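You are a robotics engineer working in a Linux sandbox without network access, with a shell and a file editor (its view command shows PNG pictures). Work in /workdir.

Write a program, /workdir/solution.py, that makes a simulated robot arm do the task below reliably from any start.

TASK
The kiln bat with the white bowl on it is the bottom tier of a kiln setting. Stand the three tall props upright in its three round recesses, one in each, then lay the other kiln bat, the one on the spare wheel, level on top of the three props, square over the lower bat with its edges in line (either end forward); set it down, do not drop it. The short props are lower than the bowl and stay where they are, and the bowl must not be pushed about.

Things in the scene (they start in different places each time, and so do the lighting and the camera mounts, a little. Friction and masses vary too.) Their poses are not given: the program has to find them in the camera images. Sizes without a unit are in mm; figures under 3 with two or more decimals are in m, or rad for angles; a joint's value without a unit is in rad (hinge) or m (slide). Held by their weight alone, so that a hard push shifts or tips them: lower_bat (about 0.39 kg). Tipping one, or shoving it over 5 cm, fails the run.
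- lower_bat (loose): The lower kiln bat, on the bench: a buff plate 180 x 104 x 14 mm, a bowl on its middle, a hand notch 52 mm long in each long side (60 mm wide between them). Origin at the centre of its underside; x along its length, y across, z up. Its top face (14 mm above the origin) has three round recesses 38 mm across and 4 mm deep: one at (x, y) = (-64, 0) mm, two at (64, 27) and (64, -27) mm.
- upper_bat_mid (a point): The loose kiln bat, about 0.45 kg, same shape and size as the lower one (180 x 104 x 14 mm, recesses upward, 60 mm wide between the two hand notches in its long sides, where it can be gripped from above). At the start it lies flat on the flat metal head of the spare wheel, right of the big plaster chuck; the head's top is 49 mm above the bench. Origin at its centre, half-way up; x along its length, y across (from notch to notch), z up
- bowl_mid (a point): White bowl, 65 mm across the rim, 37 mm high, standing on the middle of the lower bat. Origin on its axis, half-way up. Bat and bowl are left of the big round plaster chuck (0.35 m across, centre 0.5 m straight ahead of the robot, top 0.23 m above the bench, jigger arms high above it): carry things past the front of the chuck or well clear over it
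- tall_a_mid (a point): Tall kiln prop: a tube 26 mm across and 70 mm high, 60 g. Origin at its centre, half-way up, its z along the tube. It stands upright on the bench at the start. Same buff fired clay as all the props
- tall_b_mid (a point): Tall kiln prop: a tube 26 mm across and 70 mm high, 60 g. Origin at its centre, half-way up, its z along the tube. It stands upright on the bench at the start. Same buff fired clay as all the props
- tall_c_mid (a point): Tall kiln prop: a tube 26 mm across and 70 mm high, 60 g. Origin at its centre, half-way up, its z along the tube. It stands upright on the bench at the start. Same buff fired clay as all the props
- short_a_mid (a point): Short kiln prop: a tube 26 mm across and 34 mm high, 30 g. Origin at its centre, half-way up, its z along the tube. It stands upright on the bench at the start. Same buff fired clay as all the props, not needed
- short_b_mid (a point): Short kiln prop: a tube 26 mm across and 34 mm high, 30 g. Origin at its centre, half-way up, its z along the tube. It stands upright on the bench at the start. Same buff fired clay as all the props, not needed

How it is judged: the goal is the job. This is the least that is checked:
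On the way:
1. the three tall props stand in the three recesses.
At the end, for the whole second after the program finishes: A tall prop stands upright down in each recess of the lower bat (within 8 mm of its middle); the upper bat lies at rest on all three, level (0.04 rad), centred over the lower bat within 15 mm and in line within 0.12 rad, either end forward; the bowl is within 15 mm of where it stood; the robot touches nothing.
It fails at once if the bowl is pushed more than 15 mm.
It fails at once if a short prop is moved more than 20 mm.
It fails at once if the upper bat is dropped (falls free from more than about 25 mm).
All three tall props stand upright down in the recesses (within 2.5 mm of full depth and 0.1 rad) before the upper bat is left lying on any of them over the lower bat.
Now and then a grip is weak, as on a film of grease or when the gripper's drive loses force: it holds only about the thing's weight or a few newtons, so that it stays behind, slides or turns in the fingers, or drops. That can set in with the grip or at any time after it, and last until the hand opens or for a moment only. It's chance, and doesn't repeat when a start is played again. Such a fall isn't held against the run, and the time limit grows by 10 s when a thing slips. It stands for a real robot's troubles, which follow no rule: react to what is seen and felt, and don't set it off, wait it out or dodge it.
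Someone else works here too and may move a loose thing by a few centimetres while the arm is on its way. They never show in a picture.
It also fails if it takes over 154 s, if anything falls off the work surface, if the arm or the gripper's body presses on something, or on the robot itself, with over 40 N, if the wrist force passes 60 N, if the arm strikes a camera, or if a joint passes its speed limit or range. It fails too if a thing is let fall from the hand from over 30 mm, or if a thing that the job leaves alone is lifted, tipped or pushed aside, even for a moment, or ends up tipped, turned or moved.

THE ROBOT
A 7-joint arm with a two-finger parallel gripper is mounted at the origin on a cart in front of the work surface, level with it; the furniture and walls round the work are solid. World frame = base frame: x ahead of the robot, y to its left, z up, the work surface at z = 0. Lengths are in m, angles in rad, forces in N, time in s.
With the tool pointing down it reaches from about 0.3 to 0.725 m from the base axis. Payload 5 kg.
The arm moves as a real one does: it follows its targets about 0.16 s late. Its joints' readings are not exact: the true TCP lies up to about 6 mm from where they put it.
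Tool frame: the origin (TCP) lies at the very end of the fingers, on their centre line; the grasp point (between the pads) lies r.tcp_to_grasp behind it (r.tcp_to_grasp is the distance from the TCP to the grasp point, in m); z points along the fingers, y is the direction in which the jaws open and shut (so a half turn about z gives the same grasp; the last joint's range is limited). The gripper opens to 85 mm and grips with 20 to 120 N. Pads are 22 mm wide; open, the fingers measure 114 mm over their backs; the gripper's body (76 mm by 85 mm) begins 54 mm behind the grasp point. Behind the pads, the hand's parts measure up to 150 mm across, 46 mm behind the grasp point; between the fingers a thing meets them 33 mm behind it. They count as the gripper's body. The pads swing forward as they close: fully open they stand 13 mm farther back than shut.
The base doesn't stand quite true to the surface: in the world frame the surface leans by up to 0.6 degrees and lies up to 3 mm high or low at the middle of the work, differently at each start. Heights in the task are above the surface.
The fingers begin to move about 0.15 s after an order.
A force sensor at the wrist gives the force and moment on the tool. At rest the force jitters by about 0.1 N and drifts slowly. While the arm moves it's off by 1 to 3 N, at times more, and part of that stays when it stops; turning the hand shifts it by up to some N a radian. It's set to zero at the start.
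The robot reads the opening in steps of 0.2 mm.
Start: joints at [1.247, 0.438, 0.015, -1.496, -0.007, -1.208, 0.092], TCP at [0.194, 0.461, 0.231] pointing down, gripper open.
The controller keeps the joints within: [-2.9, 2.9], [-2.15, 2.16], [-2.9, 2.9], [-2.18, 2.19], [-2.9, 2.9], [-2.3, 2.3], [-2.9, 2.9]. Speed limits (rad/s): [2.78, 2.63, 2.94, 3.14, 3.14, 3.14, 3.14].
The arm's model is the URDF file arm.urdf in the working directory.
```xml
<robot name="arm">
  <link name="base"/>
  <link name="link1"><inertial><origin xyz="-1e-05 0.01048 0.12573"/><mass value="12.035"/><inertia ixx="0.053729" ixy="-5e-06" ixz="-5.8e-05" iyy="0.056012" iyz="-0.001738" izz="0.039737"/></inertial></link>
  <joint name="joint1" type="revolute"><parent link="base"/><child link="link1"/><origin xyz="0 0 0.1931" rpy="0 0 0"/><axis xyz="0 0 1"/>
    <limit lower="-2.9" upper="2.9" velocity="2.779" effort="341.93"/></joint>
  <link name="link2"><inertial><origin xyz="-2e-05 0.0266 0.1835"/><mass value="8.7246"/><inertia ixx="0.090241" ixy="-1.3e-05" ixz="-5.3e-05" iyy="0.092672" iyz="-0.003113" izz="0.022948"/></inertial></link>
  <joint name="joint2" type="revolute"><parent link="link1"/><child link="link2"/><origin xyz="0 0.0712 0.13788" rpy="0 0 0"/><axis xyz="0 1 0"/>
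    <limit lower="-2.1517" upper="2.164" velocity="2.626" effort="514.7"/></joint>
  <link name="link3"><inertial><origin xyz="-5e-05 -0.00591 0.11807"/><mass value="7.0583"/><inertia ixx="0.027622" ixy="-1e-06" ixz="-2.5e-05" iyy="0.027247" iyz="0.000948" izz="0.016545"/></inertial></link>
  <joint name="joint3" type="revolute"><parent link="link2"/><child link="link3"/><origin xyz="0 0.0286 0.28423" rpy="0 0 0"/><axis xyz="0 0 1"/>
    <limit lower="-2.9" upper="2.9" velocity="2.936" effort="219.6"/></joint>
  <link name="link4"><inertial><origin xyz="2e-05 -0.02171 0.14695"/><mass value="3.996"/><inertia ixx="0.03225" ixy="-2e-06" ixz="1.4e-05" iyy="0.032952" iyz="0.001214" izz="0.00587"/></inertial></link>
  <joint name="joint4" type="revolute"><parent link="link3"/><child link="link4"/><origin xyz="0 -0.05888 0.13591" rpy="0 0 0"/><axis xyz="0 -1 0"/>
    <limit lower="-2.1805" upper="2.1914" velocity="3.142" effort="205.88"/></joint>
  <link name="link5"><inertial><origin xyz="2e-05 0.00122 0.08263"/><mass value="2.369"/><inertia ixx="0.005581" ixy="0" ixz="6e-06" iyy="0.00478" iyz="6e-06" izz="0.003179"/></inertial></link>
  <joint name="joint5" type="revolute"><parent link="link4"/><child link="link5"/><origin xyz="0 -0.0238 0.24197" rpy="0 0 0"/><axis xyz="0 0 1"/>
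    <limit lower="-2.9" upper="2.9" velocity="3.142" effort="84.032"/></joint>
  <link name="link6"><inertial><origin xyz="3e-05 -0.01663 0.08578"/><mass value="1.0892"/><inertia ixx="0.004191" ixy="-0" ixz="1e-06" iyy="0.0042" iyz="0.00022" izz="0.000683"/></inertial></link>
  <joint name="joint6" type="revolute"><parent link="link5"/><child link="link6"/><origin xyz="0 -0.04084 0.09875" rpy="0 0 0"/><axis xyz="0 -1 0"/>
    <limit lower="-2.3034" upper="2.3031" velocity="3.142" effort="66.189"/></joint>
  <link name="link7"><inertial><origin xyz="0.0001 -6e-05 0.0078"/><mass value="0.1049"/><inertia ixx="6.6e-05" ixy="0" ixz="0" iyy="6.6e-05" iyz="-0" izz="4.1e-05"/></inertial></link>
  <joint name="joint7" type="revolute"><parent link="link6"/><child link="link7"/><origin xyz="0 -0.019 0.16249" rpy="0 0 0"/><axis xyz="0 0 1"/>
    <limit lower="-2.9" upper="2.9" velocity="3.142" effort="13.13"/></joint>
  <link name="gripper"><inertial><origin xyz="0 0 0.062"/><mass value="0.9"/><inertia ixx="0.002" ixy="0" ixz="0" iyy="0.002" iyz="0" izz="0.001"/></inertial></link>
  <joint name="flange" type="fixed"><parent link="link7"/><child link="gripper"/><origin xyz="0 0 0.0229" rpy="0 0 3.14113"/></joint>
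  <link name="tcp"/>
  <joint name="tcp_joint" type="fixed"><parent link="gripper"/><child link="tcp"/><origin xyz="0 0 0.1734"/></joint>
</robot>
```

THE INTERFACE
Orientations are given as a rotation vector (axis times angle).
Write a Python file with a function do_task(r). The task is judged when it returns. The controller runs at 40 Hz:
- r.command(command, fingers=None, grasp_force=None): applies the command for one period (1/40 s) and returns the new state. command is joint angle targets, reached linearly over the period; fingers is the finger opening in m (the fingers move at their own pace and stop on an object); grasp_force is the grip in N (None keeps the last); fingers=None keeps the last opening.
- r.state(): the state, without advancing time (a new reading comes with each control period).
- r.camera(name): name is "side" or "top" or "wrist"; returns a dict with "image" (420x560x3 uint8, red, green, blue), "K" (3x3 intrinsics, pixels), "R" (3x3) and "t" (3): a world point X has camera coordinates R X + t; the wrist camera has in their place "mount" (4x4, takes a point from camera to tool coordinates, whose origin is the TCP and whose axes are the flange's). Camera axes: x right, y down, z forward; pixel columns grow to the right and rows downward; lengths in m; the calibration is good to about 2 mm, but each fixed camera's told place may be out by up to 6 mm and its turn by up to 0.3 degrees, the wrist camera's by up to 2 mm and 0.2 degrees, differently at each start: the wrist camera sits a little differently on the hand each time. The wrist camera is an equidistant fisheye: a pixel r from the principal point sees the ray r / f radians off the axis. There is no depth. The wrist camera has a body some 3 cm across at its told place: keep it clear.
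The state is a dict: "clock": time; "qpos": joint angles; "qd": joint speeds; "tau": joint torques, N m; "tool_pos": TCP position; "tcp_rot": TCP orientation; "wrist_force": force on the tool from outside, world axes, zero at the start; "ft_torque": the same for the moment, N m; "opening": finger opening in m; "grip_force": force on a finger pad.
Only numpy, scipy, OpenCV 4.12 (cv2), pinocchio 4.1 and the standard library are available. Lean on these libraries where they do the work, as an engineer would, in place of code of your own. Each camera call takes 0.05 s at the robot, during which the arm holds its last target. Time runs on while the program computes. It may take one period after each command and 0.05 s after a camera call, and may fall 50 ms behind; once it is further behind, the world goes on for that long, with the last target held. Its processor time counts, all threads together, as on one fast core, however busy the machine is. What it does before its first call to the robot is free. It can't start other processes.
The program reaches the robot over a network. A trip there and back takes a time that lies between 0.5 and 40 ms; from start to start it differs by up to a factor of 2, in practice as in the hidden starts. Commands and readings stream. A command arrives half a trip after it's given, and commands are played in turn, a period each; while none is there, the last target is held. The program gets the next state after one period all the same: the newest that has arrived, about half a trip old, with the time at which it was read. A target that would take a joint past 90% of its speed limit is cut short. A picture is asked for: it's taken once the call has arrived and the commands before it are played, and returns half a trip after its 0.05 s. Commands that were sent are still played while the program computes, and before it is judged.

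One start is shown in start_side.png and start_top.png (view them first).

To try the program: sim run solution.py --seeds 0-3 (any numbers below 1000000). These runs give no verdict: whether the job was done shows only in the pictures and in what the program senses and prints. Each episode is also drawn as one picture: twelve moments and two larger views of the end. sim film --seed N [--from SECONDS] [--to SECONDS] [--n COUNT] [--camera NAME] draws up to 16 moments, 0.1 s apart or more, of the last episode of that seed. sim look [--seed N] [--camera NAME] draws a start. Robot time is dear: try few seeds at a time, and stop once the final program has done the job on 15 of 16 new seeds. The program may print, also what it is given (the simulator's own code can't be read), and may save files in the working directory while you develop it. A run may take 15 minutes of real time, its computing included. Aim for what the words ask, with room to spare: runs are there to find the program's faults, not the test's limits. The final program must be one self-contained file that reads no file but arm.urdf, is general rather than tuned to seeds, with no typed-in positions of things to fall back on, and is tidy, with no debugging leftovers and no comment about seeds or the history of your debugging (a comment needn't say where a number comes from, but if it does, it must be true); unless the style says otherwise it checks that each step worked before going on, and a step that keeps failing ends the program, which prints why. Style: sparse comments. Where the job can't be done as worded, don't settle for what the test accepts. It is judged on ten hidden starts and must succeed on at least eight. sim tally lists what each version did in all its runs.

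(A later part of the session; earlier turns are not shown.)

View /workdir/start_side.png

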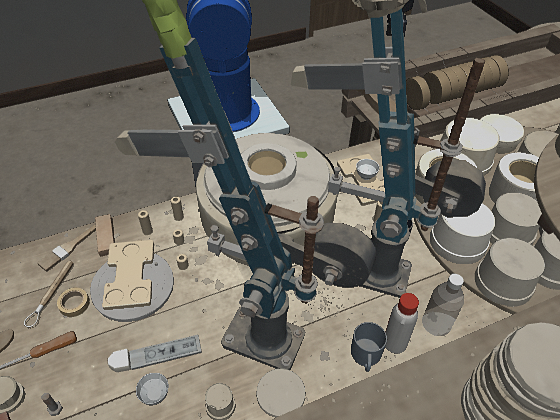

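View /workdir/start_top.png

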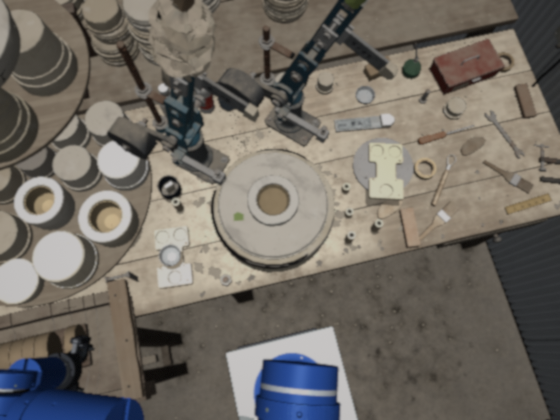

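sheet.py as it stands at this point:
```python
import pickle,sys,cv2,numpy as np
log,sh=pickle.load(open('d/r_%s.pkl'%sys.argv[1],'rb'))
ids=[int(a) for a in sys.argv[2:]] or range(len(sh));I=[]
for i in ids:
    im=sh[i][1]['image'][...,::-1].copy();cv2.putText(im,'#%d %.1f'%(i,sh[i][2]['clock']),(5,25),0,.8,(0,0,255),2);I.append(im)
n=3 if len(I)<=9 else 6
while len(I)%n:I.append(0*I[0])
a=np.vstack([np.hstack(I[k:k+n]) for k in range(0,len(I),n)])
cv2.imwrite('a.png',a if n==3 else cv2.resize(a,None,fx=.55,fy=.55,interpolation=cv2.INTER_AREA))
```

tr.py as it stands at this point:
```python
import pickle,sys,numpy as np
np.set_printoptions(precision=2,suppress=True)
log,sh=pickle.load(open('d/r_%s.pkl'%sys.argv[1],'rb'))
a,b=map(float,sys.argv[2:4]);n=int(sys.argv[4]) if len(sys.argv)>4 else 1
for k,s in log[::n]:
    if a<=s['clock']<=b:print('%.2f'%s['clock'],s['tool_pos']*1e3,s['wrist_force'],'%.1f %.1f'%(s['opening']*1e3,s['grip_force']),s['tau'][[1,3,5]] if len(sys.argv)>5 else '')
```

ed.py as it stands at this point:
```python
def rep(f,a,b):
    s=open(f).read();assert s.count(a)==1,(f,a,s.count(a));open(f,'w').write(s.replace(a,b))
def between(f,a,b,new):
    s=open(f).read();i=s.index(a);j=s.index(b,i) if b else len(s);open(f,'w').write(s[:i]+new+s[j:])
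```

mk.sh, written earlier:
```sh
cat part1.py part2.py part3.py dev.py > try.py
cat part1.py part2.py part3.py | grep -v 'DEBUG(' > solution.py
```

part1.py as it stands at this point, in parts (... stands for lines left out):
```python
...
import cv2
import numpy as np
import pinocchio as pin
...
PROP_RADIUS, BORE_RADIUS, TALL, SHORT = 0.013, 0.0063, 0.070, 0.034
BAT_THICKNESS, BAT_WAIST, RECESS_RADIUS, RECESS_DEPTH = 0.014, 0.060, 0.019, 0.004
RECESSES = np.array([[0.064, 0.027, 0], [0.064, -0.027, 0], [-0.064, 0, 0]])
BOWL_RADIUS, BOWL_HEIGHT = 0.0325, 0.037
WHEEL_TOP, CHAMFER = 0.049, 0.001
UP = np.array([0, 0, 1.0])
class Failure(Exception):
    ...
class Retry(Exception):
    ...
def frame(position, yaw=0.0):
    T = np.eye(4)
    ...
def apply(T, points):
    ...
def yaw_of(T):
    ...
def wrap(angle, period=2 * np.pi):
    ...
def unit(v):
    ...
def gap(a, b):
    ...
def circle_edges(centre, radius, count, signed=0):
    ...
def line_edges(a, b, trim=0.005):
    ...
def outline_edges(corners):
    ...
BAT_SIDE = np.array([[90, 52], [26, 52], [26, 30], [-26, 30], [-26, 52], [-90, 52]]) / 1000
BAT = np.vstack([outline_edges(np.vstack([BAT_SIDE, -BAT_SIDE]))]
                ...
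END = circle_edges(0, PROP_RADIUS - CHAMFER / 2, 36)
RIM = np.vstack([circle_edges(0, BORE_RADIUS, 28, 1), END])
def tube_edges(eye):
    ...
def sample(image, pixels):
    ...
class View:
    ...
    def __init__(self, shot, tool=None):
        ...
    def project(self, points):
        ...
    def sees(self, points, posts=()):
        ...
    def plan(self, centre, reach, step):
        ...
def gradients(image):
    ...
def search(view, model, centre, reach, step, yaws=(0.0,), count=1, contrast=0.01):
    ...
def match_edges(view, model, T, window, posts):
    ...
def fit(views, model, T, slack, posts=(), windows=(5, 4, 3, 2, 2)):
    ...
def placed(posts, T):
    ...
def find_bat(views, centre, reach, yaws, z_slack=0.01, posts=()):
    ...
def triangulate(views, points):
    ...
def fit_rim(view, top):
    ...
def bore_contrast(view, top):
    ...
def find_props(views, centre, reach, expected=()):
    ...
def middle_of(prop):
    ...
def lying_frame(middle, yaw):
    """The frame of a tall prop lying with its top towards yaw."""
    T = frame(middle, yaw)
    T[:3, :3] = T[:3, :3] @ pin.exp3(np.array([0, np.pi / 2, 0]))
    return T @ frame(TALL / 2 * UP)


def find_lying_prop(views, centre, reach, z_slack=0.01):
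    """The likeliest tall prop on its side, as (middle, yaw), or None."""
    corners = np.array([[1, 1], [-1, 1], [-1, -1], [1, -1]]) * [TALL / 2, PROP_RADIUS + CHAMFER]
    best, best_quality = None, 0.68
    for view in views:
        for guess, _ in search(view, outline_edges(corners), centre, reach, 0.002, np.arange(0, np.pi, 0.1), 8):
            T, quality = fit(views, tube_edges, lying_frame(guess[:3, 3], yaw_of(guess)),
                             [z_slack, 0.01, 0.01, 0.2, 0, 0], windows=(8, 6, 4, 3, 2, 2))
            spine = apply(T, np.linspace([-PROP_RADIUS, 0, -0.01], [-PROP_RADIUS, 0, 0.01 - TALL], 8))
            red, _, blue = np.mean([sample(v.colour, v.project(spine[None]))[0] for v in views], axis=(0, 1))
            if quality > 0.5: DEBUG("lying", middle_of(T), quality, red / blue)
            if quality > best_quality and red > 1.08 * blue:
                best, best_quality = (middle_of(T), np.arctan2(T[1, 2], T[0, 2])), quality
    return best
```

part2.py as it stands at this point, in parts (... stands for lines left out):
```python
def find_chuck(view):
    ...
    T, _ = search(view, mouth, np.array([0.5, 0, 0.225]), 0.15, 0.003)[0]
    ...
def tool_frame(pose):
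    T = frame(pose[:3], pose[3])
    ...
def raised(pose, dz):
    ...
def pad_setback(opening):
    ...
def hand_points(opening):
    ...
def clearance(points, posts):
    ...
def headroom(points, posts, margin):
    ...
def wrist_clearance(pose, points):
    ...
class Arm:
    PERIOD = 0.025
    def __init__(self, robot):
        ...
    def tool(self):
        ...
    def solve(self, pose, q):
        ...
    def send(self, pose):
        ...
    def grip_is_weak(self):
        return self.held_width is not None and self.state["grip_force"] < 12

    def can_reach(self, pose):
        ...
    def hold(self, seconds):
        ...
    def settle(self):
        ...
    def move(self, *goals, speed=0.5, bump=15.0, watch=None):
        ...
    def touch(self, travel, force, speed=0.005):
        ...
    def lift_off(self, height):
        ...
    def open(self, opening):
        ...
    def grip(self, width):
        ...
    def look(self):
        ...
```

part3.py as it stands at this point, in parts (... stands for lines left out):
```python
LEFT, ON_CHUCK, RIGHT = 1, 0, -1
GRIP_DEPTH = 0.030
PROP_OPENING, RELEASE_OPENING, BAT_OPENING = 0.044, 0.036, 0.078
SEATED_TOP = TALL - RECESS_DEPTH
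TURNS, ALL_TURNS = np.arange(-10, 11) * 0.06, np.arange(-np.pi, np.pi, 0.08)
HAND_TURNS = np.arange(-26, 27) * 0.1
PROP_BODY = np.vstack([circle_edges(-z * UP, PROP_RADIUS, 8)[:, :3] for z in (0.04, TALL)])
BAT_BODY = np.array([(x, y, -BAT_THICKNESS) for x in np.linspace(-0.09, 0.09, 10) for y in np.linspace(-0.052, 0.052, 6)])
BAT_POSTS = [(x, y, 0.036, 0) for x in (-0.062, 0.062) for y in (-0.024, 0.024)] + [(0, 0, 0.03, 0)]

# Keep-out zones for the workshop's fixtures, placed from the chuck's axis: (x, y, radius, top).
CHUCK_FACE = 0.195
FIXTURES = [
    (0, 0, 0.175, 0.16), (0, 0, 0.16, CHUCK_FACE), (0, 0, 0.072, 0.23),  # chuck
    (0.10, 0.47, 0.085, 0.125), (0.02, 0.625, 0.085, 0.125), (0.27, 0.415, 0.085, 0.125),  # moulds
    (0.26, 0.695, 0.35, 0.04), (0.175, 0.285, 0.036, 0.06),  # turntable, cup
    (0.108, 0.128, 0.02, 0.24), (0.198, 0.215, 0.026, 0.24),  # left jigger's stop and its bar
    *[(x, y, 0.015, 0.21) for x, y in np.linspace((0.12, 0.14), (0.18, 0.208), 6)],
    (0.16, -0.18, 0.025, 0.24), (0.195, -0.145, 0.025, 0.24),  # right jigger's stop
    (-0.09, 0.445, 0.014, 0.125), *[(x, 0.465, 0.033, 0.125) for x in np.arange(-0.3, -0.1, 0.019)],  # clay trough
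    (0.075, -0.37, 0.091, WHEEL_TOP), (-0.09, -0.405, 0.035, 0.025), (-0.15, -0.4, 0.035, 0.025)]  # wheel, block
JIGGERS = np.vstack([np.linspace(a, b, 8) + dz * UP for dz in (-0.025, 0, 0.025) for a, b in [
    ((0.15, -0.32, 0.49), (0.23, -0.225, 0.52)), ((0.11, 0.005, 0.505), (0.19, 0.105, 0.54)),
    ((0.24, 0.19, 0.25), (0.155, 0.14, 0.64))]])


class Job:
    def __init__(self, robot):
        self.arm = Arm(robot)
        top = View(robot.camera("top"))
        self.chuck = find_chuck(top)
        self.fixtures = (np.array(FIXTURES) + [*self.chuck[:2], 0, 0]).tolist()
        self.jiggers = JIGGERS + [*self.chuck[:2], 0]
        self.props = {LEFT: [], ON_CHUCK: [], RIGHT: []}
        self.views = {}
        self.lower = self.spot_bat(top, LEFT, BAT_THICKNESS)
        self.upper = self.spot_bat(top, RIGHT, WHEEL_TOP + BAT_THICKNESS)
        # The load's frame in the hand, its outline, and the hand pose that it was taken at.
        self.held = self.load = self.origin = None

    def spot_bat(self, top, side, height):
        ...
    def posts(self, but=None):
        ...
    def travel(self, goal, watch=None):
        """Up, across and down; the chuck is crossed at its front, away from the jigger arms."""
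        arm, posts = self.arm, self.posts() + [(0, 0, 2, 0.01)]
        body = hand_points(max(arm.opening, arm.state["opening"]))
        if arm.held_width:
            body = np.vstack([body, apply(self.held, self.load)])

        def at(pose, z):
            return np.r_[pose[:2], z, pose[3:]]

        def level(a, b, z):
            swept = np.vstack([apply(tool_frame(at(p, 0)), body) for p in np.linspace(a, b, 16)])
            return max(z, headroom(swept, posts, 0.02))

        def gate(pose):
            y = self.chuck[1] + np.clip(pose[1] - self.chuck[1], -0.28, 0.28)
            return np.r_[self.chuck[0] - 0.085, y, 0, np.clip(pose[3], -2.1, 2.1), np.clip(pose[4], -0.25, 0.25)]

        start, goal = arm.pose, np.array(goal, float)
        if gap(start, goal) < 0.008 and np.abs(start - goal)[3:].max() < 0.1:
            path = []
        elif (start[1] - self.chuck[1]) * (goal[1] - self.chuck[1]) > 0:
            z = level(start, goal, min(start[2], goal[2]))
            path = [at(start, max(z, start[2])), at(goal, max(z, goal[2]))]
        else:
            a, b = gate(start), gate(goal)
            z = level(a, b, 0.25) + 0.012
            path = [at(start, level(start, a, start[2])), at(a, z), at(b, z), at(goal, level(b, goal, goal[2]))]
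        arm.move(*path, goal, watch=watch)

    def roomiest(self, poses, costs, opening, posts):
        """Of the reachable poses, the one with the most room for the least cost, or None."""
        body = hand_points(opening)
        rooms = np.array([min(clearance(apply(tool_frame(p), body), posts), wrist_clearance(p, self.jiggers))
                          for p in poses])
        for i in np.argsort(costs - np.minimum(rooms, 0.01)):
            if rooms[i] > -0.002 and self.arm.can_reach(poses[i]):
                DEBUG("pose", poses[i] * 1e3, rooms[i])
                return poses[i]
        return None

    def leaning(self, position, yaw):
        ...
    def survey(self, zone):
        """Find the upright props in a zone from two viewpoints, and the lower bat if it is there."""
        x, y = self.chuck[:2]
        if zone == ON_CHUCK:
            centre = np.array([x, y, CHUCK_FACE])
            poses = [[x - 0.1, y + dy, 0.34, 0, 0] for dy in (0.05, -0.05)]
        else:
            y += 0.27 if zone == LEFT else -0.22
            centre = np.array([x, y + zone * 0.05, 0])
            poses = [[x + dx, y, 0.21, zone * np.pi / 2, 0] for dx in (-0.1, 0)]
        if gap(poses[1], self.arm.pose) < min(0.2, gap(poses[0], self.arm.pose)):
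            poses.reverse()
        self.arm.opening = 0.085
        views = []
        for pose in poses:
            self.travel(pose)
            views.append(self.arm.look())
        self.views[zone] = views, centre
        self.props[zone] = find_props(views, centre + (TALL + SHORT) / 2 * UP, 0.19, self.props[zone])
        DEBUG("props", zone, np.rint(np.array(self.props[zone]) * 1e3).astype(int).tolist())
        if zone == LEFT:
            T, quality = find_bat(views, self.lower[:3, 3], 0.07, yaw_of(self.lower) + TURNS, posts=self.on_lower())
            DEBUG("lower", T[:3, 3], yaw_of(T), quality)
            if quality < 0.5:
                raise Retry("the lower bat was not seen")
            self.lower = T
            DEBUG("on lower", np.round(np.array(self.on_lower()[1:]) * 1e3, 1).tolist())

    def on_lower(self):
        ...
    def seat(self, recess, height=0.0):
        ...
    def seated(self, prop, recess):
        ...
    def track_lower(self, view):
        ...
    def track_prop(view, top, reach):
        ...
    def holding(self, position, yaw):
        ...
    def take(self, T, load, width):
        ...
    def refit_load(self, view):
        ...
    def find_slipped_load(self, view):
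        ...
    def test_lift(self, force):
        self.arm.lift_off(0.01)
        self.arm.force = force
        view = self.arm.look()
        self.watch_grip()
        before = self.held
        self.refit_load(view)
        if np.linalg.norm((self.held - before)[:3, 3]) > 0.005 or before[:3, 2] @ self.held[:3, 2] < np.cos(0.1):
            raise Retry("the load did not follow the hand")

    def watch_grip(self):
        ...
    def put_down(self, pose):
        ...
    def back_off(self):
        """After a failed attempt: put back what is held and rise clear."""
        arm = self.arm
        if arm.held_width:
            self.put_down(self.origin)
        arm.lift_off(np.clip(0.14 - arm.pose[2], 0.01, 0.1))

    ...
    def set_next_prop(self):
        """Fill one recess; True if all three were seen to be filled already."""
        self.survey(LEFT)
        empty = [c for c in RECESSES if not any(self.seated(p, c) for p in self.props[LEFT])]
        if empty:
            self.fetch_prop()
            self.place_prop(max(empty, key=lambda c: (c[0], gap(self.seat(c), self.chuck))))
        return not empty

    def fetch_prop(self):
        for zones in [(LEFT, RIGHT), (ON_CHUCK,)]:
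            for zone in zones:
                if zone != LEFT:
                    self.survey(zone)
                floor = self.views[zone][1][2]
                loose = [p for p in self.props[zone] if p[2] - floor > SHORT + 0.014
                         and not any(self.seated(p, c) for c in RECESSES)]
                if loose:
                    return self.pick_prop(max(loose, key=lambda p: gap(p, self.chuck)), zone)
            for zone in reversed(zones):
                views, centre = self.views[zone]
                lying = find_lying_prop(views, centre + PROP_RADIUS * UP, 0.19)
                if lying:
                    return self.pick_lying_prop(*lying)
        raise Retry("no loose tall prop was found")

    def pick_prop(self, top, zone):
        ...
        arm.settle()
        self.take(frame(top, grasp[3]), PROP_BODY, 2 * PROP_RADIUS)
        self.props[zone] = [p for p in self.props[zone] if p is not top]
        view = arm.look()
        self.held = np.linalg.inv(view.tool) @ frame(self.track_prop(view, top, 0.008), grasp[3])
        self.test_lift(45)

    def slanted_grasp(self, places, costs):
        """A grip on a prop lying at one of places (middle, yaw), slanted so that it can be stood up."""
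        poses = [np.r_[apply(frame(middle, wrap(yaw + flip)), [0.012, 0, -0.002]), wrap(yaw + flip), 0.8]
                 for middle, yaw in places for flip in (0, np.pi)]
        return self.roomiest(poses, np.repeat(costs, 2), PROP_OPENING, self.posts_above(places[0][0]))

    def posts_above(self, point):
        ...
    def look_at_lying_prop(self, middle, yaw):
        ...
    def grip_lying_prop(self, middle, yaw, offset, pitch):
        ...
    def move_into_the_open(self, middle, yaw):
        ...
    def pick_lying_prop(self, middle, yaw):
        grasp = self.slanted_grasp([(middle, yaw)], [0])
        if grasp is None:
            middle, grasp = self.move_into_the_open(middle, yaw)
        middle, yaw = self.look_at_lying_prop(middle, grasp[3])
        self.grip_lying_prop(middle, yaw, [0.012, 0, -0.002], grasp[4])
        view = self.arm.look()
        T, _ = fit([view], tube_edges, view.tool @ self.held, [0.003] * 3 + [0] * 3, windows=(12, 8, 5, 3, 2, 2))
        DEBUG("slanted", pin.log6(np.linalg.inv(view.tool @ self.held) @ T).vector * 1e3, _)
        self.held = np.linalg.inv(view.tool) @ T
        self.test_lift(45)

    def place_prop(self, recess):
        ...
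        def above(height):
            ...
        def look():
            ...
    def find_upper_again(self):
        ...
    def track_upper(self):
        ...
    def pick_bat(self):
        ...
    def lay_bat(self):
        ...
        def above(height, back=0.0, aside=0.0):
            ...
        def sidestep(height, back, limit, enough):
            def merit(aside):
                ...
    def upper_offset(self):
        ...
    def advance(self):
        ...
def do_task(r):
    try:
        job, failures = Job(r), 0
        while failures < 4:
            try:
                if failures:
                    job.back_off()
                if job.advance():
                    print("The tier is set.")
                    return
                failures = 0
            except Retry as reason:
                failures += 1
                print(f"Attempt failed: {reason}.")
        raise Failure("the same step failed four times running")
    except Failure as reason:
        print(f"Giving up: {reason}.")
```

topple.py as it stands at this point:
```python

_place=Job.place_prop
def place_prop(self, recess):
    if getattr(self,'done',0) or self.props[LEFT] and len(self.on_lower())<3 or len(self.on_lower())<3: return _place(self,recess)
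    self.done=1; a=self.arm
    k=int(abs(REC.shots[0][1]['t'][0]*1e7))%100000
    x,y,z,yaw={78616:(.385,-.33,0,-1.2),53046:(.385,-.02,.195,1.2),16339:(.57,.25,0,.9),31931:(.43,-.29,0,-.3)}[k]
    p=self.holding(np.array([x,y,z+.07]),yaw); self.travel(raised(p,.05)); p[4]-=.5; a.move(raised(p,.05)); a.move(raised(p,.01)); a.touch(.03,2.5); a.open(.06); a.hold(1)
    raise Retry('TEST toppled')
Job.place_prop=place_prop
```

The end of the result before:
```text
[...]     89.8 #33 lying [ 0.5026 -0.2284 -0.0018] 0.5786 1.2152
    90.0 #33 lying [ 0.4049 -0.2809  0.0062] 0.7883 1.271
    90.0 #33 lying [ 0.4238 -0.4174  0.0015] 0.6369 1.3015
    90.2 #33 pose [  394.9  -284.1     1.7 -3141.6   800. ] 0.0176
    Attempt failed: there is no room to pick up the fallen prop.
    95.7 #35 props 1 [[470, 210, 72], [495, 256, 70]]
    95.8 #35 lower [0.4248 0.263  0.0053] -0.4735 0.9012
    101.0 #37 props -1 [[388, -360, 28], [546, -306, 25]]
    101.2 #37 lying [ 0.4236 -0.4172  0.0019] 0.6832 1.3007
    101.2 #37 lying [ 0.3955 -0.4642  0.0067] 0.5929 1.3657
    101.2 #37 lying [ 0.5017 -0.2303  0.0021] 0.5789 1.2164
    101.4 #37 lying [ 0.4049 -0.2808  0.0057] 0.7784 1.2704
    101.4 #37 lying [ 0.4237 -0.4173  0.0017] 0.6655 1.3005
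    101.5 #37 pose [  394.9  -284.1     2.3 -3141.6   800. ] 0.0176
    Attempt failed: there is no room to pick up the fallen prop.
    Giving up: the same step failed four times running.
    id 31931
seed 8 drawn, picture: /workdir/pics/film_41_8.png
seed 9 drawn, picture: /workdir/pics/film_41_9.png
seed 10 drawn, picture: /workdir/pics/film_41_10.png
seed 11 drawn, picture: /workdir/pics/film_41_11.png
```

```bash
cd /workdir; grep -E '^seed.*:.* s|failed|Giving|tier' o.txt | cut -c1-100| head -30; awk '/^seed 8:/,/^seed 9/' o.txt | grep -B7 -m2 failed | cut -c1-150; awk '/^seed 10:/,/TEST/' o.txt | grep -B6 failed | cut -c1-150; python3 sheet.py 53046 29 30 42; cp a.png c1.png; python3 sheet.py 16339 49 54 55; cp a.png c2.png; python3 sheet.py 31931 26 27 33; python3 -c "
import cv2,numpy as np;cv2.imwrite('a.png',np.vstack([cv2.imread(f) for f in('c1.png','c2.png','a.png')]))"
```

View /workdir/a.png

```text
seed 8: ran (112.99 s, 2.6 s of it while the program computed)
    Attempt failed: a pose is out of reach.
    The tier is set.
seed 9: ran (110.61 s, 6.67 s of it while the program computed)
    Attempt failed: TEST toppled.
    Attempt failed: no loose tall prop was found.
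    Attempt failed: no loose tall prop was found.
    Attempt failed: no loose tall prop was found.
    Giving up: the same step failed four times running.
seed 10: stopped at 174.01 s: out of time (174.01 s, 6.05 s of it while the program computed)
    Attempt failed: the grip is weak.
    Attempt failed: the grip is weak.
    Attempt failed: the grip is weak.
    Attempt failed: TEST toppled.
    Attempt failed: the fallen prop is not where it was seen.
    Attempt failed: the fallen prop is not where it was seen.
seed 11: ran (102.98 s, 4.85 s of it while the program computed)
    Attempt failed: TEST toppled.
    Attempt failed: no loose tall prop was found.
    Attempt failed: there is no room to pick up the fallen prop.
    Attempt failed: there is no room to pick up the fallen prop.
    Giving up: the same step failed four times running.
    43.7 #18 on lower [[65.1, 26.7, 13.0, 66.9], [64.9, -29.3, 13.0, 67.1]]
    48.9 #20 props -1 [[385, -367, 32], [459, -301, 29], [553, -290, 65]]
    49.0 #20 pose [  552.9  -290.     34.9 -1325.2     0. ] 0.0142
    50.6 #21 prop [-0.7233 -0.0943  0.    ] 0.866
    52.9 #21 grip 0.0253 21.4165
    53.3 #22 prop [0.3 1.4 0. ] 0.7872
    54.4 #23 inhand [ 0.3346 -0.0912 -0.      0.     -0.      0.    ] 0.7286 44.1564
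    Attempt failed: a pose is out of reach.
    20.6 #9 on lower [[66.1, 25.9, 13.0, 66.6]]
    25.7 #11 props -1 [[394, -365, 67], [459, -298, 28], [541, -299, 28], [385, -274, 67]]
    25.8 #11 pose [  393.8  -364.8    37.  -1893.4     0. ] 0.0184
    27.2 #12 prop [-0.3663  0.1633 -0.    ] 0.7523
    29.5 #12 grip 0.0256 11.7714
    29.9 #13 prop [ 1.6  1.  -0. ] 0.7301
    Attempt failed: the grip is weak.
--
    45.5 #18 pose [  396.   -364.5    36.8 -1887.5     0. ] 0.0177
    47.0 #19 prop [-0.2172  0.2081  0.    ] 0.7836
    49.2 #19 grip 0.0253 21.4462
    49.6 #20 prop [ 1.2 -0.2  0. ] 0.7276
    50.6 #21 inhand [-0.2164  0.104  -0.      0.     -0.     -0.    ] 0.6902 44.2405
    50.6 #21 pose [  505.2   203.7    48.1 -1138.7    -0.5] 0.0103
    Attempt failed: the grip is weak.
--
    61.0 #23 on lower [[66.3, 25.9, 13.0, 66.2]]
    66.2 #25 props -1 [[397, -365, 67], [385, -274, 67], [459, -298, 28], [541, -299, 29]]
    66.3 #25 pose [  397.2  -365.3    36.6 -1882.8     0. ] 0.0175
    67.7 #26 prop [-0.2508  0.2825  0.    ] 0.7998
    70.0 #26 grip 0.0258 4.0684
    70.4 #27 prop [ 1.9  0.9 -0. ] 0.6433
    Attempt failed: the grip is weak.
--
    109.8 #41 props -1 [[459, -298, 28], [385, -274, 67], [541, -299, 28]]
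    109.9 #41 pose [  384.8  -274.1    37.  -2050.3     0. ] 0.0208
    111.7 #42 prop [ 0.7125 -0.0549  0.    ] 0.7588
    113.9 #42 grip 0.0253 21.0907
    114.3 #43 prop [ 1. -1.  0.] 0.5889
    115.3 #44 inhand [-0.6975 -0.0058  0.     -0.      0.      0.    ] 0.6849 44.2594
    Attempt failed: TEST toppled.
```

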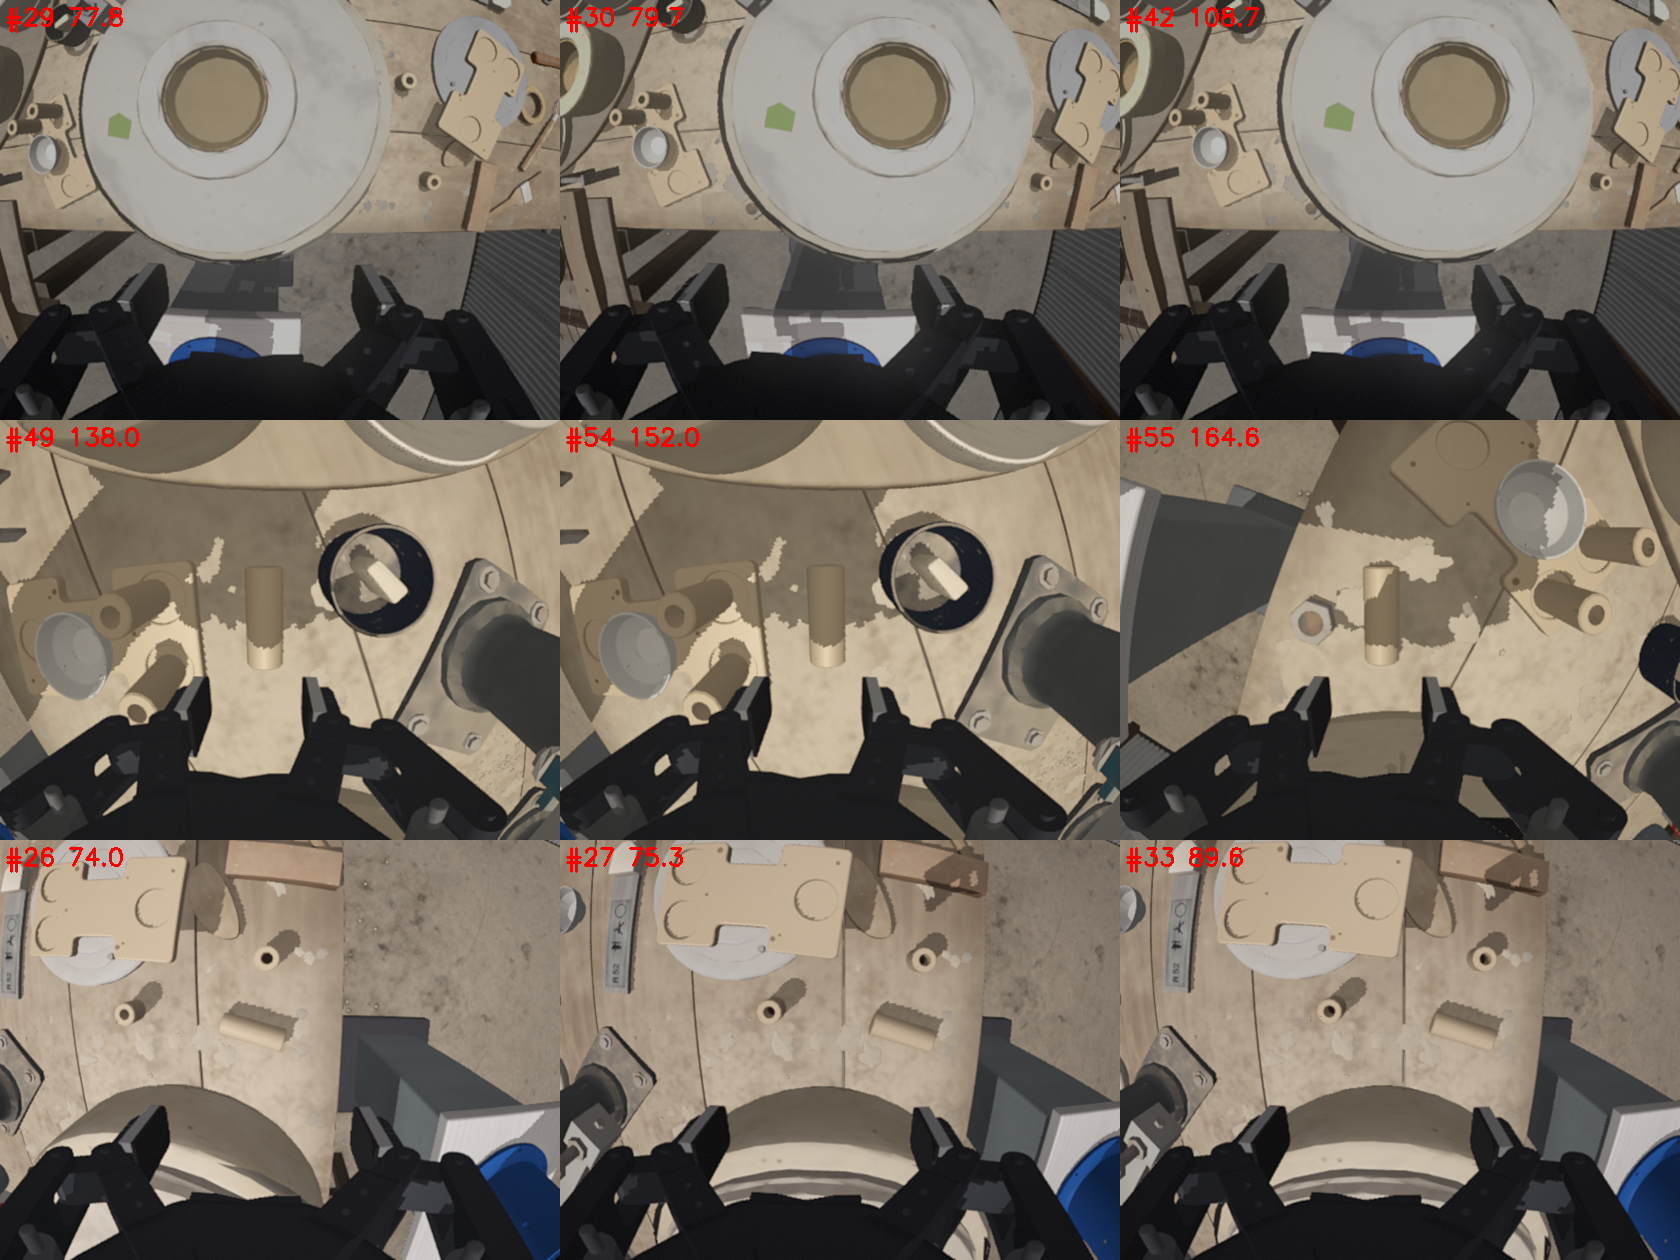

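```bash
cd /workdir; python3 tr.py 16339 29.2 33 12; echo; python3 tr.py 16339 50.6 58 10; echo;  python3 tr.py 16339 159.8 162.5 6
```

```text
29.37 [ 393.16 -365.12   37.31] [-0.2   0.37  8.58] 25.3 21.2 
29.67 [ 393.15 -365.08   37.26] [ 0.52 -0.02 -0.49] 25.6 9.7 
30.04 [ 393.15 -365.08   37.26] [ 0.35 -0.29 -0.45] 25.6 9.7 
30.34 [ 391.12 -363.47   38.09] [ 0.85 -0.39 -1.32] 25.6 9.7 
30.64 [ 392.24 -364.36   46.81] [ 0.62 -0.24 -0.82] 25.6 9.7 
31.02 [ 392.98 -364.95   47.57] [ 0.41 -0.34 -0.48] 25.6 9.7 
31.32 [ 393.87 -364.29   47.45] [ 0.53 -0.09 -0.77] 25.6 9.7 
31.62 [ 393.88 -364.29   47.45] [ 0.59 -0.06 -0.58] 25.6 9.7 
31.92 [ 394.9  -365.09   43.25] [ 0.62 -0.41 -0.67] 25.6 9.7 
32.22 [ 394.93 -365.11   40.3 ] [ 0.8  -0.64 -0.7 ] 25.6 9.7 
32.52 [ 394.07 -364.44   37.31] [ 0.67 -0.51 -0.67] 25.6 9.7 
32.82 [ 393.96 -364.35   36.06] [ 0.76 -0.44  0.82] 25.6 9.7 

50.83 [ 394.45 -363.69   48.95] [ 0.51 -0.4  -0.67] 25.8 5.3 
51.08 [ 396.21 -365.07   57.86] [ 0.63 -0.37 -0.4 ] 24.8 44.1 
51.33 [ 396.12 -365.     57.85] [ 0.46 -0.42 -0.97] 24.8 44.1 
51.58 [ 395.78 -364.73   56.98] [ 0.41 -0.59 -0.58] 24.8 44.1 
51.83 [ 396.44 -365.25   52.64] [ 0.52  0.04 -0.35] 24.8 44.1 
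52.08 [ 395.87 -364.8    50.07] [ 0.3  -0.25 -0.6 ] 24.8 44.1 
52.33 [ 395.62 -364.61   47.77] [ 0.75 -0.39 -0.27] 24.8 44.1 
52.58 [ 395.51 -364.53   45.68] [ 0.37 -0.19 -0.23] 24.8 44.1 
52.83 [ 395.49 -364.51   43.65] [ 0.46 -0.36 -0.39] 24.8 44.1 
53.08 [ 395.49 -364.51   41.64] [ 0.62 -0.32 -0.45] 24.8 44.1 
53.33 [ 395.58 -364.62   40.2 ] [-0.07  2.33 26.07] 24.8 47.2 
53.58 [ 395.47 -364.48   40.02] [ 0.04  0.73 -0.33] 27.3 0.0 
53.83 [ 395.51 -364.52   40.07] [ 0.41 -0.14  0.02] 44.0 0.0 
54.08 [ 393.86 -363.23   41.04] [ 0.73 -0.35 -0.  ] 44.0 0.0 
54.33 [ 393.78 -363.17   48.14] [ 0.51 -0.15 -0.4 ] 44.0 0.0 
54.58 [ 394.4  -363.64   60.2 ] [ 0.67 -0.48 -0.36] 44.0 0.0 
54.83 [ 395.69 -364.65   93.63] [ 0.7   0.02 -0.15] 44.0 0.0 
55.08 [ 396.36 -365.17  126.7 ] [ 0.45 -0.42  0.28] 44.0 0.0 
55.33 [ 396.42 -364.05  137.93] [ 0.44 -0.35 -0.09] 44.0 0.0 
55.58 [ 393.84 -361.15  153.47] [-0.04 -0.75 -1.45] 67.9 0.0 
55.83 [ 404.64 -351.1   226.94] [-0.42 -1.06 -0.18] 85.1 0.0 
56.08 [ 410.38 -340.47  261.65] [ 0.59 -0.13  0.42] 85.1 0.0 
56.33 [ 407.69 -317.86  261.28] [-0.04  0.29 -0.62] 85.1 0.0 
56.58 [ 407.77 -279.91  261.81] [ 1.44 -0.32  0.1 ] 85.1 0.0 
56.83 [ 407.9  -222.61  262.15] [0.38 1.08 0.45] 85.1 0.0 
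57.08 [ 408.2  -150.26  262.64] [ 1.95 -0.41 -0.26] 85.1 0.0 
57.33 [408.56 -69.6  263.08] [ 0.5  -0.05 -1.82] 85.1 0.0 
57.58 [408.62  11.33 263.3 ] [1.38 1.33 0.26] 85.1 0.0 
57.83 [407.27  83.98 264.89] [-0.39 -0.06  0.05] 85.1 0.0 

159.89 [395.79 137.53  24.05] [ 0.1  -0.32 -0.31] 25.1 21.6 
160.04 [395.16 137.35  21.94] [ 0.05 -0.61 -0.15] 25.1 21.6 
160.19 [395.06 137.31  20.51] [-0.01 -0.47  0.07] 25.1 21.6 
160.34 [395.1  137.31  19.31] [ 0.07 -0.39  0.01] 25.1 21.6 
160.49 [395.08 137.3   18.08] [ 0.01 -0.23 -0.16] 25.1 21.6 
160.64 [395.07 137.29  16.84] [-0.19 -0.39 -0.14] 25.1 21.6 
160.79 [395.07 137.29  15.64] [ 0.04 -0.41 -0.16] 25.1 21.6 
160.94 [395.07 137.29  14.44] [-0.03 -0.55 -0.23] 25.1 21.6 
161.09 [395.03 137.34  13.25] [-0.59  0.93  0.77] 25.1 21.6 
161.24 [394.85 137.58  12.14] [-2.94  6.8   4.64] 25.1 21.6 
161.39 [394.75 137.62  11.89] [-2.26  8.4   2.48] 25.1 21.6 
161.54 [394.74 137.62  11.89] [-2.46  8.35  3.35] 31.0 0.0 
161.69 [394.73 137.62  11.89] [-3.02  8.01  3.25] 44.0 0.0 
161.84 [394.73 137.62  11.89] [-3.02  8.17  3.14] 44.0 0.0 
161.99 [395.11 137.64  12.4 ] [-0.6   2.28  0.06] 44.0 0.0 
162.14 [394.2  137.22  16.51] [ 0.08 -0.57  0.21] 44.0 0.0 
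162.29 [394.48 137.09  22.36] [ 0.32 -0.53 -0.04] 44.0 0.0 
162.44 [391.82 136.22  34.8 ] [ 0.19 -0.53 -0.69] 44.0 0.0
```

```bash
cd /workdir; python3 - <<'E'
from ed import *
between('part1.py','def find_lying_prop',None,'''def fit_lying_prop(views, middle, yaw, z_slack):
    """Fit from several starts, since a prop's shadow draws a single one astray."""
    starts = apply(frame(middle, yaw), [(0, 0, 0), (0, 0.009, 0), (0, -0.009, 0), (0.012, 0, 0), (-0.012, 0, 0)])
    slack = [z_slack, 0.01, 0.01, 0.2, 0, 0]
    return max((fit(views, tube_edges, lying_frame(p, yaw), slack, windows=(8, 5, 3, 2, 2)) for p in starts),
               key=lambda f: f[1])


def find_lying_prop(views, centre, reach, z_slack=0.01, earlier=None, yaw=None):
    """The likeliest tall prop on its side that the earlier views lack, as (middle, yaw), or None."""
    outline = outline_edges(np.array([[1, 1], [-1, 1], [-1, -1], [1, -1]]) * [TALL / 2, PROP_RADIUS + CHAMFER])
    guesses = [T for view in views for T, _ in search(view, outline, centre, reach, 0.002, np.arange(0, np.pi, 0.1), 10)]
    if yaw is not None:
        guesses = guesses[:3] + [frame(centre, yaw)]
    best, best_quality = None, 0.66
    for guess in guesses:
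        T, quality = fit_lying_prop(views, guess[:3, 3], yaw_of(guess), z_slack)
        if quality < best_quality:
            continue
        spine = apply(T, np.linspace([-PROP_RADIUS, 0, -0.01], [-PROP_RADIUS, 0, 0.01 - TALL], 8))
        red, _, blue = np.mean([sample(v.colour, v.project(spine[None]))[0] for v in views], axis=(0, 1))
        before = fit(earlier, tube_edges, T, [0.001] * 3 + [0] * 3, windows=(2, 2))[1] if earlier else 0
        DEBUG("lying", middle_of(T), quality, before, red / blue)
        if red > 1.12 * blue and quality > before + 0.25 and abs(middle_of(T)[2] - centre[2]) < 0.02:
            best, best_quality = (middle_of(T), np.arctan2(T[1, 2], T[0, 2])), quality
    return best
''')
rep('part2.py','["grip_force"] < 12','["grip_force"] < self.force / 2')
rep('part3.py','(0.175, 0.285, 0.036, 0.06),  # turntable, cup','(0.175, 0.285, 0.036, 0.06), (-0.14, 0.18, 0.02, 0.022),  # turntable, cup, nut')
rep('part3.py','        self.views = {}\n','        self.views, self.first_views = {}, {}\n        self.left_is_known = False\n')
rep('part3.py','''        self.views[zone] = views, centre
''','''        self.views[zone] = views, centre
        if zone != ON_CHUCK:
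            self.first_views.setdefault(zone, views)
''')
rep('part3.py','centre + PROP_RADIUS * UP, 0.19)','centre + PROP_RADIUS * UP, 0.13 if zone == ON_CHUCK else 0.19,\n                                        earlier=self.first_views.get(zone))')
rep('part3.py','''        self.survey(LEFT)
        empty''','''        if not self.left_is_known:
            self.survey(LEFT)
        self.left_is_known = False
        empty''')
rep('part3.py','''        if arm.held_width:
            self.put_down(self.origin)''','''        self.left_is_known = arm.pose[1] < self.chuck[1] - 0.15
        if arm.held_width:
            self.put_down(self.origin)''')
between('part3.py','    def slanted_grasp','        view = self.arm.look()\n        T, _ = fit([view], tube','''    def lying_grasp(self, places, costs, grips):
        """The best pair of a place (middle, yaw) and a grip (along, up, turn, pitch), or None."""
        pairs = [((middle, wrap(yaw + flip)), grip, cost)
                 for (middle, yaw), cost in zip(places, costs) for flip in (0, np.pi) for grip in grips]
        posts = [post for post in self.posts() if post[3] > places[0][0][2] - 0.003]
        poses = [lying_pose(*place, grip) for place, grip, _ in pairs]
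        costs = [cost + np.abs(grip) @ [0.2, 0, 0.01, 0.01] for _, grip, cost in pairs]
        best = self.roomiest(poses, costs, PROP_OPENING, posts)
        return next((pair[:2] for pair, pose in zip(pairs, poses) if pose is best), None)

    def grip_lying_prop(self, place, grip):
        arm = self.arm
        middle, yaw = place
        arm.opening = PROP_OPENING
        self.travel(self.leaning(apply(frame(middle, yaw), [-0.02, 0, 0.19 if grip[2] else 0.09]), yaw))
        found = find_lying_prop([arm.look()], middle, 0.04, z_slack=0, yaw=yaw)
        if found is None or gap(found[0], middle) > 0.012:
            raise Retry("the fallen prop is not where it was seen")
        middle, yaw = found[0], yaw + wrap(found[1] - yaw, np.pi)
        grasp = lying_pose(middle, yaw, grip)
        self.travel(raised(grasp, 0.035))
        arm.settle()
        arm.move(grasp, speed=0.03, bump=6)
        arm.settle()
        self.take(lying_frame(middle, grasp[3]), PROP_BODY, 2 * PROP_RADIUS)

    def move_into_the_open(self, place):
        """Carry a fallen prop from a tight spot to one where the hand has room to slant."""
        posts, height = self.posts(), self.lower[2, 3] - BAT_THICKNESS + PROP_RADIUS
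        spots = [np.r_[self.chuck[:2] + [x, y], height]
                 for x in np.arange(-0.12, 0.1, 0.015) for y in np.arange(-0.34, 0.42, 0.015)]
        places = [(spot, yaw) for spot in spots if gap(spot, self.chuck) > 0.25 and clearance(spot[None] - UP, posts) > 0.042
                  for yaw in np.arange(0, np.pi, 0.3)]
        start = self.lying_grasp([place], [0], UPRIGHT_GRIPS)
        goal = places and self.lying_grasp(places, [0.005 * gap(p, place[0]) for p, _ in places], [SLANTED_GRIP])
        if not start or not goal:
            raise Retry("there is no room to pick up the fallen prop")
        self.grip_lying_prop(*start)
        self.arm.lift_off(0.01)
        along, up, _, pitch = start[1]
        self.put_down(lying_pose(*goal[0], (along, up - 0.01, 0, pitch)))
        middle = middle_of(self.arm.tool() @ self.held)
        self.arm.lift_off(0.05)
        return (middle, goal[0][1]), SLANTED_GRIP

    def pick_lying_prop(self, place):
        """Grip a fallen prop at a slant, so that the opposite slant holds it upright."""
        self.grip_lying_prop(*(self.lying_grasp([place], [0], [SLANTED_GRIP]) or self.move_into_the_open(place)))
''')
rep('part3.py','pick_lying_prop(*lying)','pick_lying_prop(lying)')
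rep('part3.py','''        self.travel(self.leaning(apply(frame(middle, yaw), [-0.02, 0, 0.19 if grip[2] else 0.09]), yaw))
''','''        lookout = self.leaning(apply(frame(middle, yaw), [-0.02, 0, 0.08]), yaw + grip[2])
        body = apply(tool_frame(lookout), hand_points(PROP_OPENING))
        self.travel(raised(lookout, max(0, headroom(body, self.posts() + [BENCH], 0.015))))
''')
rep('part3.py','self.posts() + [(0, 0, 2, 0.01)]','self.posts() + [BENCH]')
rep('part3.py','\n# Keep-out','''BENCH = (0, 0, 2, 0.01)

# Grips on a lying prop: (along, up, turn, pitch) from its middle.
SLANTED_GRIP = (0.012, -0.002, 0, 0.8)
UPRIGHT_GRIPS = [(along, -0.007, turn, pitch) for along in (0, 0.02, -0.02)
                 for turn in (0, 0.35, -0.35) for pitch in (0, 0.25, -0.25)]

# Keep-out''')
rep('part3.py','class Job:','''def lying_pose(middle, yaw, grip):
    along, up, turn, pitch = grip
    return np.r_[apply(frame(middle, yaw), [along, 0, up]), yaw + turn, pitch]


class Job:''')
rep('part3.py','''            if rooms[i] > -0.002 and self.arm.can_reach(poses[i]):''','''            twist = poses[i][3] - np.arctan2(poses[i][1], poses[i][0])
            if rooms[i] > -0.002 and abs(twist) < 2.6 and self.arm.can_reach(poses[i]):''')
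rep('part3.py','failures < 4','failures < 5');rep('part3.py','four times','five times')
rep('topple.py','78616:(.385,-.33,0,-1.2),53046:(.385,-.02,.195,1.2)','78616:(.385,-.3,0,-2.2),53046:(.41,-.14,.195,-1.1)')
E
sh mk.sh; cat try.py topple.py > try2.py; sim run try2.py --seeds 8-11 > o.txt; cat > rec.sh <<'E'
awk '/^seed|peaks/{print;p=0} /failed/&&!p{print} /TEST/{p=1} /upper/{p=0} /tier/{print} p' o.txt | grep -v ' lower\|offset\|drawn' | cut -c1-170
E
sh rec.sh
```

```text
seed 8: ran (122.09 s, 6.8 s of it while the program computed)
  peaks (forces smoothed over 0.04 s; joint_speed as a share of its limit): {'wrist_N': 18.63, 'joint_speed': 0.68}; upsets: ['tall_a was moved 16 mm at 26.7 s']
    Attempt failed: TEST toppled.
    Attempt failed: TEST toppled.
    65.6 #25 props -1 [[385, -367, 31], [459, -301, 29]]
    65.9 #25 lying [ 0.4014 -0.2753  0.0115] 0.7889 0.2615 1.3871
    66.7 #25 pose [  394.1  -284.8     9.5 -2229.4   800. ] 0.0077
    68.2 #26 lying [ 0.4018 -0.2759  0.0115] 0.8684 0 1.3103
    68.3 #26 lying [ 0.4016 -0.2761  0.0115] 0.8851 0 1.3089
    74.0 #26 grip 0.0251 22.6362
    74.4 #27 slanted [-1.3  0.6  1.   0.   0.   0. ] 0.4591
    75.5 #28 inhand [ 0.4059 -0.5112  0.     -0.      0.     -0.    ] 0.2729 46.0776
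    75.6 #28 REFIT [ 2.8  0.4 -6.7  0.  25.8  0. ] 0.5002
    Attempt failed: the load did not follow the hand.
    82.4 #30 props -1 [[385, -367, 32], [459, -301, 29]]
    82.8 #30 lying [ 0.4009 -0.2754  0.0118] 0.7902 0.2541 1.3813
    83.6 #30 pose [  393.6  -284.9     9.8 -2229.2   800. ] 0.0068
    85.0 #31 lying [ 0.4011 -0.276   0.0118] 0.9295 0 1.3323
    90.9 #31 grip 0.0251 22.6483
    91.2 #32 slanted [-1.1  0.8  0.5  0.   0.  -0. ] 0.4437
    92.3 #33 inhand [-0.4124 -0.2668 -0.      0.     -0.     -0.    ] 0.2239 46.0291
    92.4 #33 REFIT [ 2.7  0.2 -6.7  0.  22.   0. ] 0.5361
    Attempt failed: the load did not follow the hand.
    99.3 #35 props -1 [[385, -367, 32], [459, -301, 29]]
    99.6 #35 lying [ 0.4002 -0.2757  0.0119] 0.7561 0.1724 1.3787
    100.4 #35 pose [  392.8  -285.1     9.9 -2234.1   800. ] 0.0069
    101.9 #36 lying [ 0.4004 -0.2762  0.0119] 0.9407 0 1.3125
    107.6 #36 grip 0.0251 22.6127
    108.0 #37 slanted [-1.   0.6  1.1  0.   0.   0. ] 0.4953
    109.0 #38 inhand [ 0.313  -0.3765 -0.     -0.      0.     -0.    ] 0.2274 46.0161
    109.2 #38 REFIT [ 0.2  0.1 -1.3  0.   1.6  0. ] 0.5
    109.2 #38 pose [ 372.2  258.4   52.1 -936.5 -771.8] 0.0027
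    113.6 #39 inhand [-1.  -0.3  0.   0.  -0.   0. ] 0.4776 46.177
    113.7 #39 REFIT [ -0.9  -0.   -0.5   0.  -16.2   0. ] 0.5909
    115.0 #40 inhand [-0.0531 -0.1968  0.      0.     -0.     -0.    ] 0.4559 46.1962
    115.2 #40 REFIT [-0.3 -0.1  0.6  0.  -1.5  0. ] 0.6425
    116.5 #40 touch [-0.   0.2  6.7] [-1.6  1.8  9. ]
    Attempt failed: a pose is out of reach.
    Attempt failed: a pose is out of reach.
    Attempt failed: a pose is out of reach.
    Attempt failed: a pose is out of reach.
    Attempt failed: a pose is out of reach.
    Giving up: the same step failed five times running.
    id 78616
seed 9: ran (125.74 s, 3.1 s of it while the program computed)
  peaks (forces smoothed over 0.04 s; joint_speed as a share of its limit): {'wrist_N': 26.2, 'joint_speed': 0.69}; upsets: ['tall_a was moved 22 mm at 4.8 s']
    Attempt failed: the grip is weak.
    Attempt failed: a pose is out of reach.
    The tier is set.
seed 10: ran (143.47 s, 12.95 s of it while the program computed)
  peaks (forces smoothed over 0.04 s; joint_speed as a share of its limit): {'wrist_N': 39.05, 'joint_speed': 0.66}
    Attempt failed: TEST toppled.
    Attempt failed: TEST toppled.
    67.7 #25 props 1 [[507, 203, 79], [522, 259, 75]]
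    72.9 #27 props -1 [[459, -298, 28], [541, -299, 29]]
    74.2 #27 lying [0.5855 0.2169 0.0058] 0.762 0.1534 1.2912
    74.7 #27 lying [0.5858 0.2156 0.0037] 0.8337 0.1718 1.2906
    75.1 #27 pose [ 585.8  215.6   -3.3 1194.8 -250. ] 0.0015
    75.2 #27 pose [  367.5  -291.6     9.1 -2241.6   800. ] 0.04
    79.4 #28 lying [0.5844 0.213  0.0037] 0.7236 0 1.3716
    79.5 #28 lying [0.5853 0.2151 0.0037] 0.764 0 1.3722
    Attempt failed: the hand bumped into something.
    87.0 #30 props 1 [[502, 202, 81], [522, 259, 76]]
    92.3 #32 props -1 [[459, -298, 28], [541, -299, 29]]
    93.7 #32 lying [0.5852 0.2154 0.0044] 0.7725 0.1605 1.2915
    94.2 #32 lying [0.5851 0.2158 0.005 ] 0.8087 0.1763 1.2912
    94.6 #32 pose [ 585.1  215.8   -2.  1196.5 -250. ] 0.0008
    94.8 #32 pose [  363.5  -285.8     9.9 -2841.6   800. ] 0.0562
    98.9 #33 lying [0.5853 0.2149 0.005 ] 0.7933 0 1.3712
    99.0 #33 lying [0.5854 0.2151 0.005 ] 0.8103 0 1.3715
    Attempt failed: the hand bumped into something.
    107.0 #35 props 1 [[502, 202, 79], [522, 259, 76]]
    112.2 #37 props -1 [[541, -299, 28], [459, -298, 28]]
    113.6 #37 lying [0.5853 0.2154 0.0041] 0.8078 0.1615 1.2922
    114.5 #37 pose [ 585.3  215.4   -2.9 1195.7 -250. ] 0.0012
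    114.6 #37 pose [  363.5  -285.8    10.  -2841.6   800. ] 0.0562
    118.8 #38 lying [0.5854 0.215  0.0041] 0.7772 0 1.3714
    Attempt failed: the hand bumped into something.
    126.8 #40 props 1 [[502, 202, 78], [522, 259, 76]]
    132.1 #42 props -1 [[459, -298, 28], [541, -299, 28]]
    133.4 #42 lying [0.5853 0.2154 0.0043] 0.8106 0.1605 1.2915
    134.3 #42 pose [ 585.3  215.4   -2.7 1194.1 -250. ] 0.0011
    134.4 #42 pose [  363.5  -285.8    10.  -2841.6   800. ] 0.0562
    138.6 #43 lying [0.5844 0.2131 0.0043] 0.7227 0 1.3716
    138.7 #43 lying [0.5852 0.2151 0.0043] 0.7681 0 1.371
    Attempt failed: the hand bumped into something.
    Giving up: the same step failed five times running.
    id 16339
seed 11: ran (113.06 s, 10.09 s of it while the program computed)
  peaks (forces smoothed over 0.04 s; joint_speed as a share of its limit): {'wrist_N': 19.0, 'joint_speed': 0.67}
    Attempt failed: TEST toppled.
    Attempt failed: TEST toppled.
    68.6 #25 props -1 [[546, -306, 25], [388, -360, 26]]
    69.4 #25 lying [ 0.4055 -0.2802  0.0052] 0.77 0.2033 1.2698
    69.7 #25 pose [ 386.2 -275.    -1.8   88.5 -250. ] 0.0085
    69.8 #25 pose [  384.9  -299.1     2.  -3141.6   800. ] 0.0115
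    72.5 #26 lying [ 0.4037 -0.2851  0.0052] 0.8586 0 1.2869
    77.8 #26 grip 0.029 19.9256
    Attempt failed: the fingers did not close on the expected width.
    83.4 #28 props -1 [[388, -360, 27], [546, -306, 25]]
    84.2 #28 lying [ 0.4065 -0.282   0.0075] 0.7819 0.2451 1.271
    84.5 #28 pose [ 387.  -277.9    0.5  145.  -250. ] 0.0134
    84.7 #28 pose [  384.9  -299.1     2.  -3141.6   800. ] 0.0116
    Attempt failed: the fallen prop is not where it was seen.
    91.3 #31 props -1 [[388, -360, 28], [546, -306, 26]]
    97.6 #33 props 0 []
    Attempt failed: no loose tall prop was found.
    102.3 #35 props 1 [[471, 209, 72], [495, 257, 70]]
    107.6 #37 props -1 [[388, -360, 28], [546, -306, 26]]
    108.4 #37 lying [ 0.4056 -0.2838  0.0047] 0.6685 0.2306 1.2785
    108.9 #37 pose [ 386.2 -279.1   -2.3  111.3 -250. ] 0.0129
    109.0 #37 pose [  384.9  -299.1     1.9 -3141.6   800. ] 0.0116
    Attempt failed: the fallen prop is not where it was seen.
    Giving up: the same step failed five times running.
    id 31931
```

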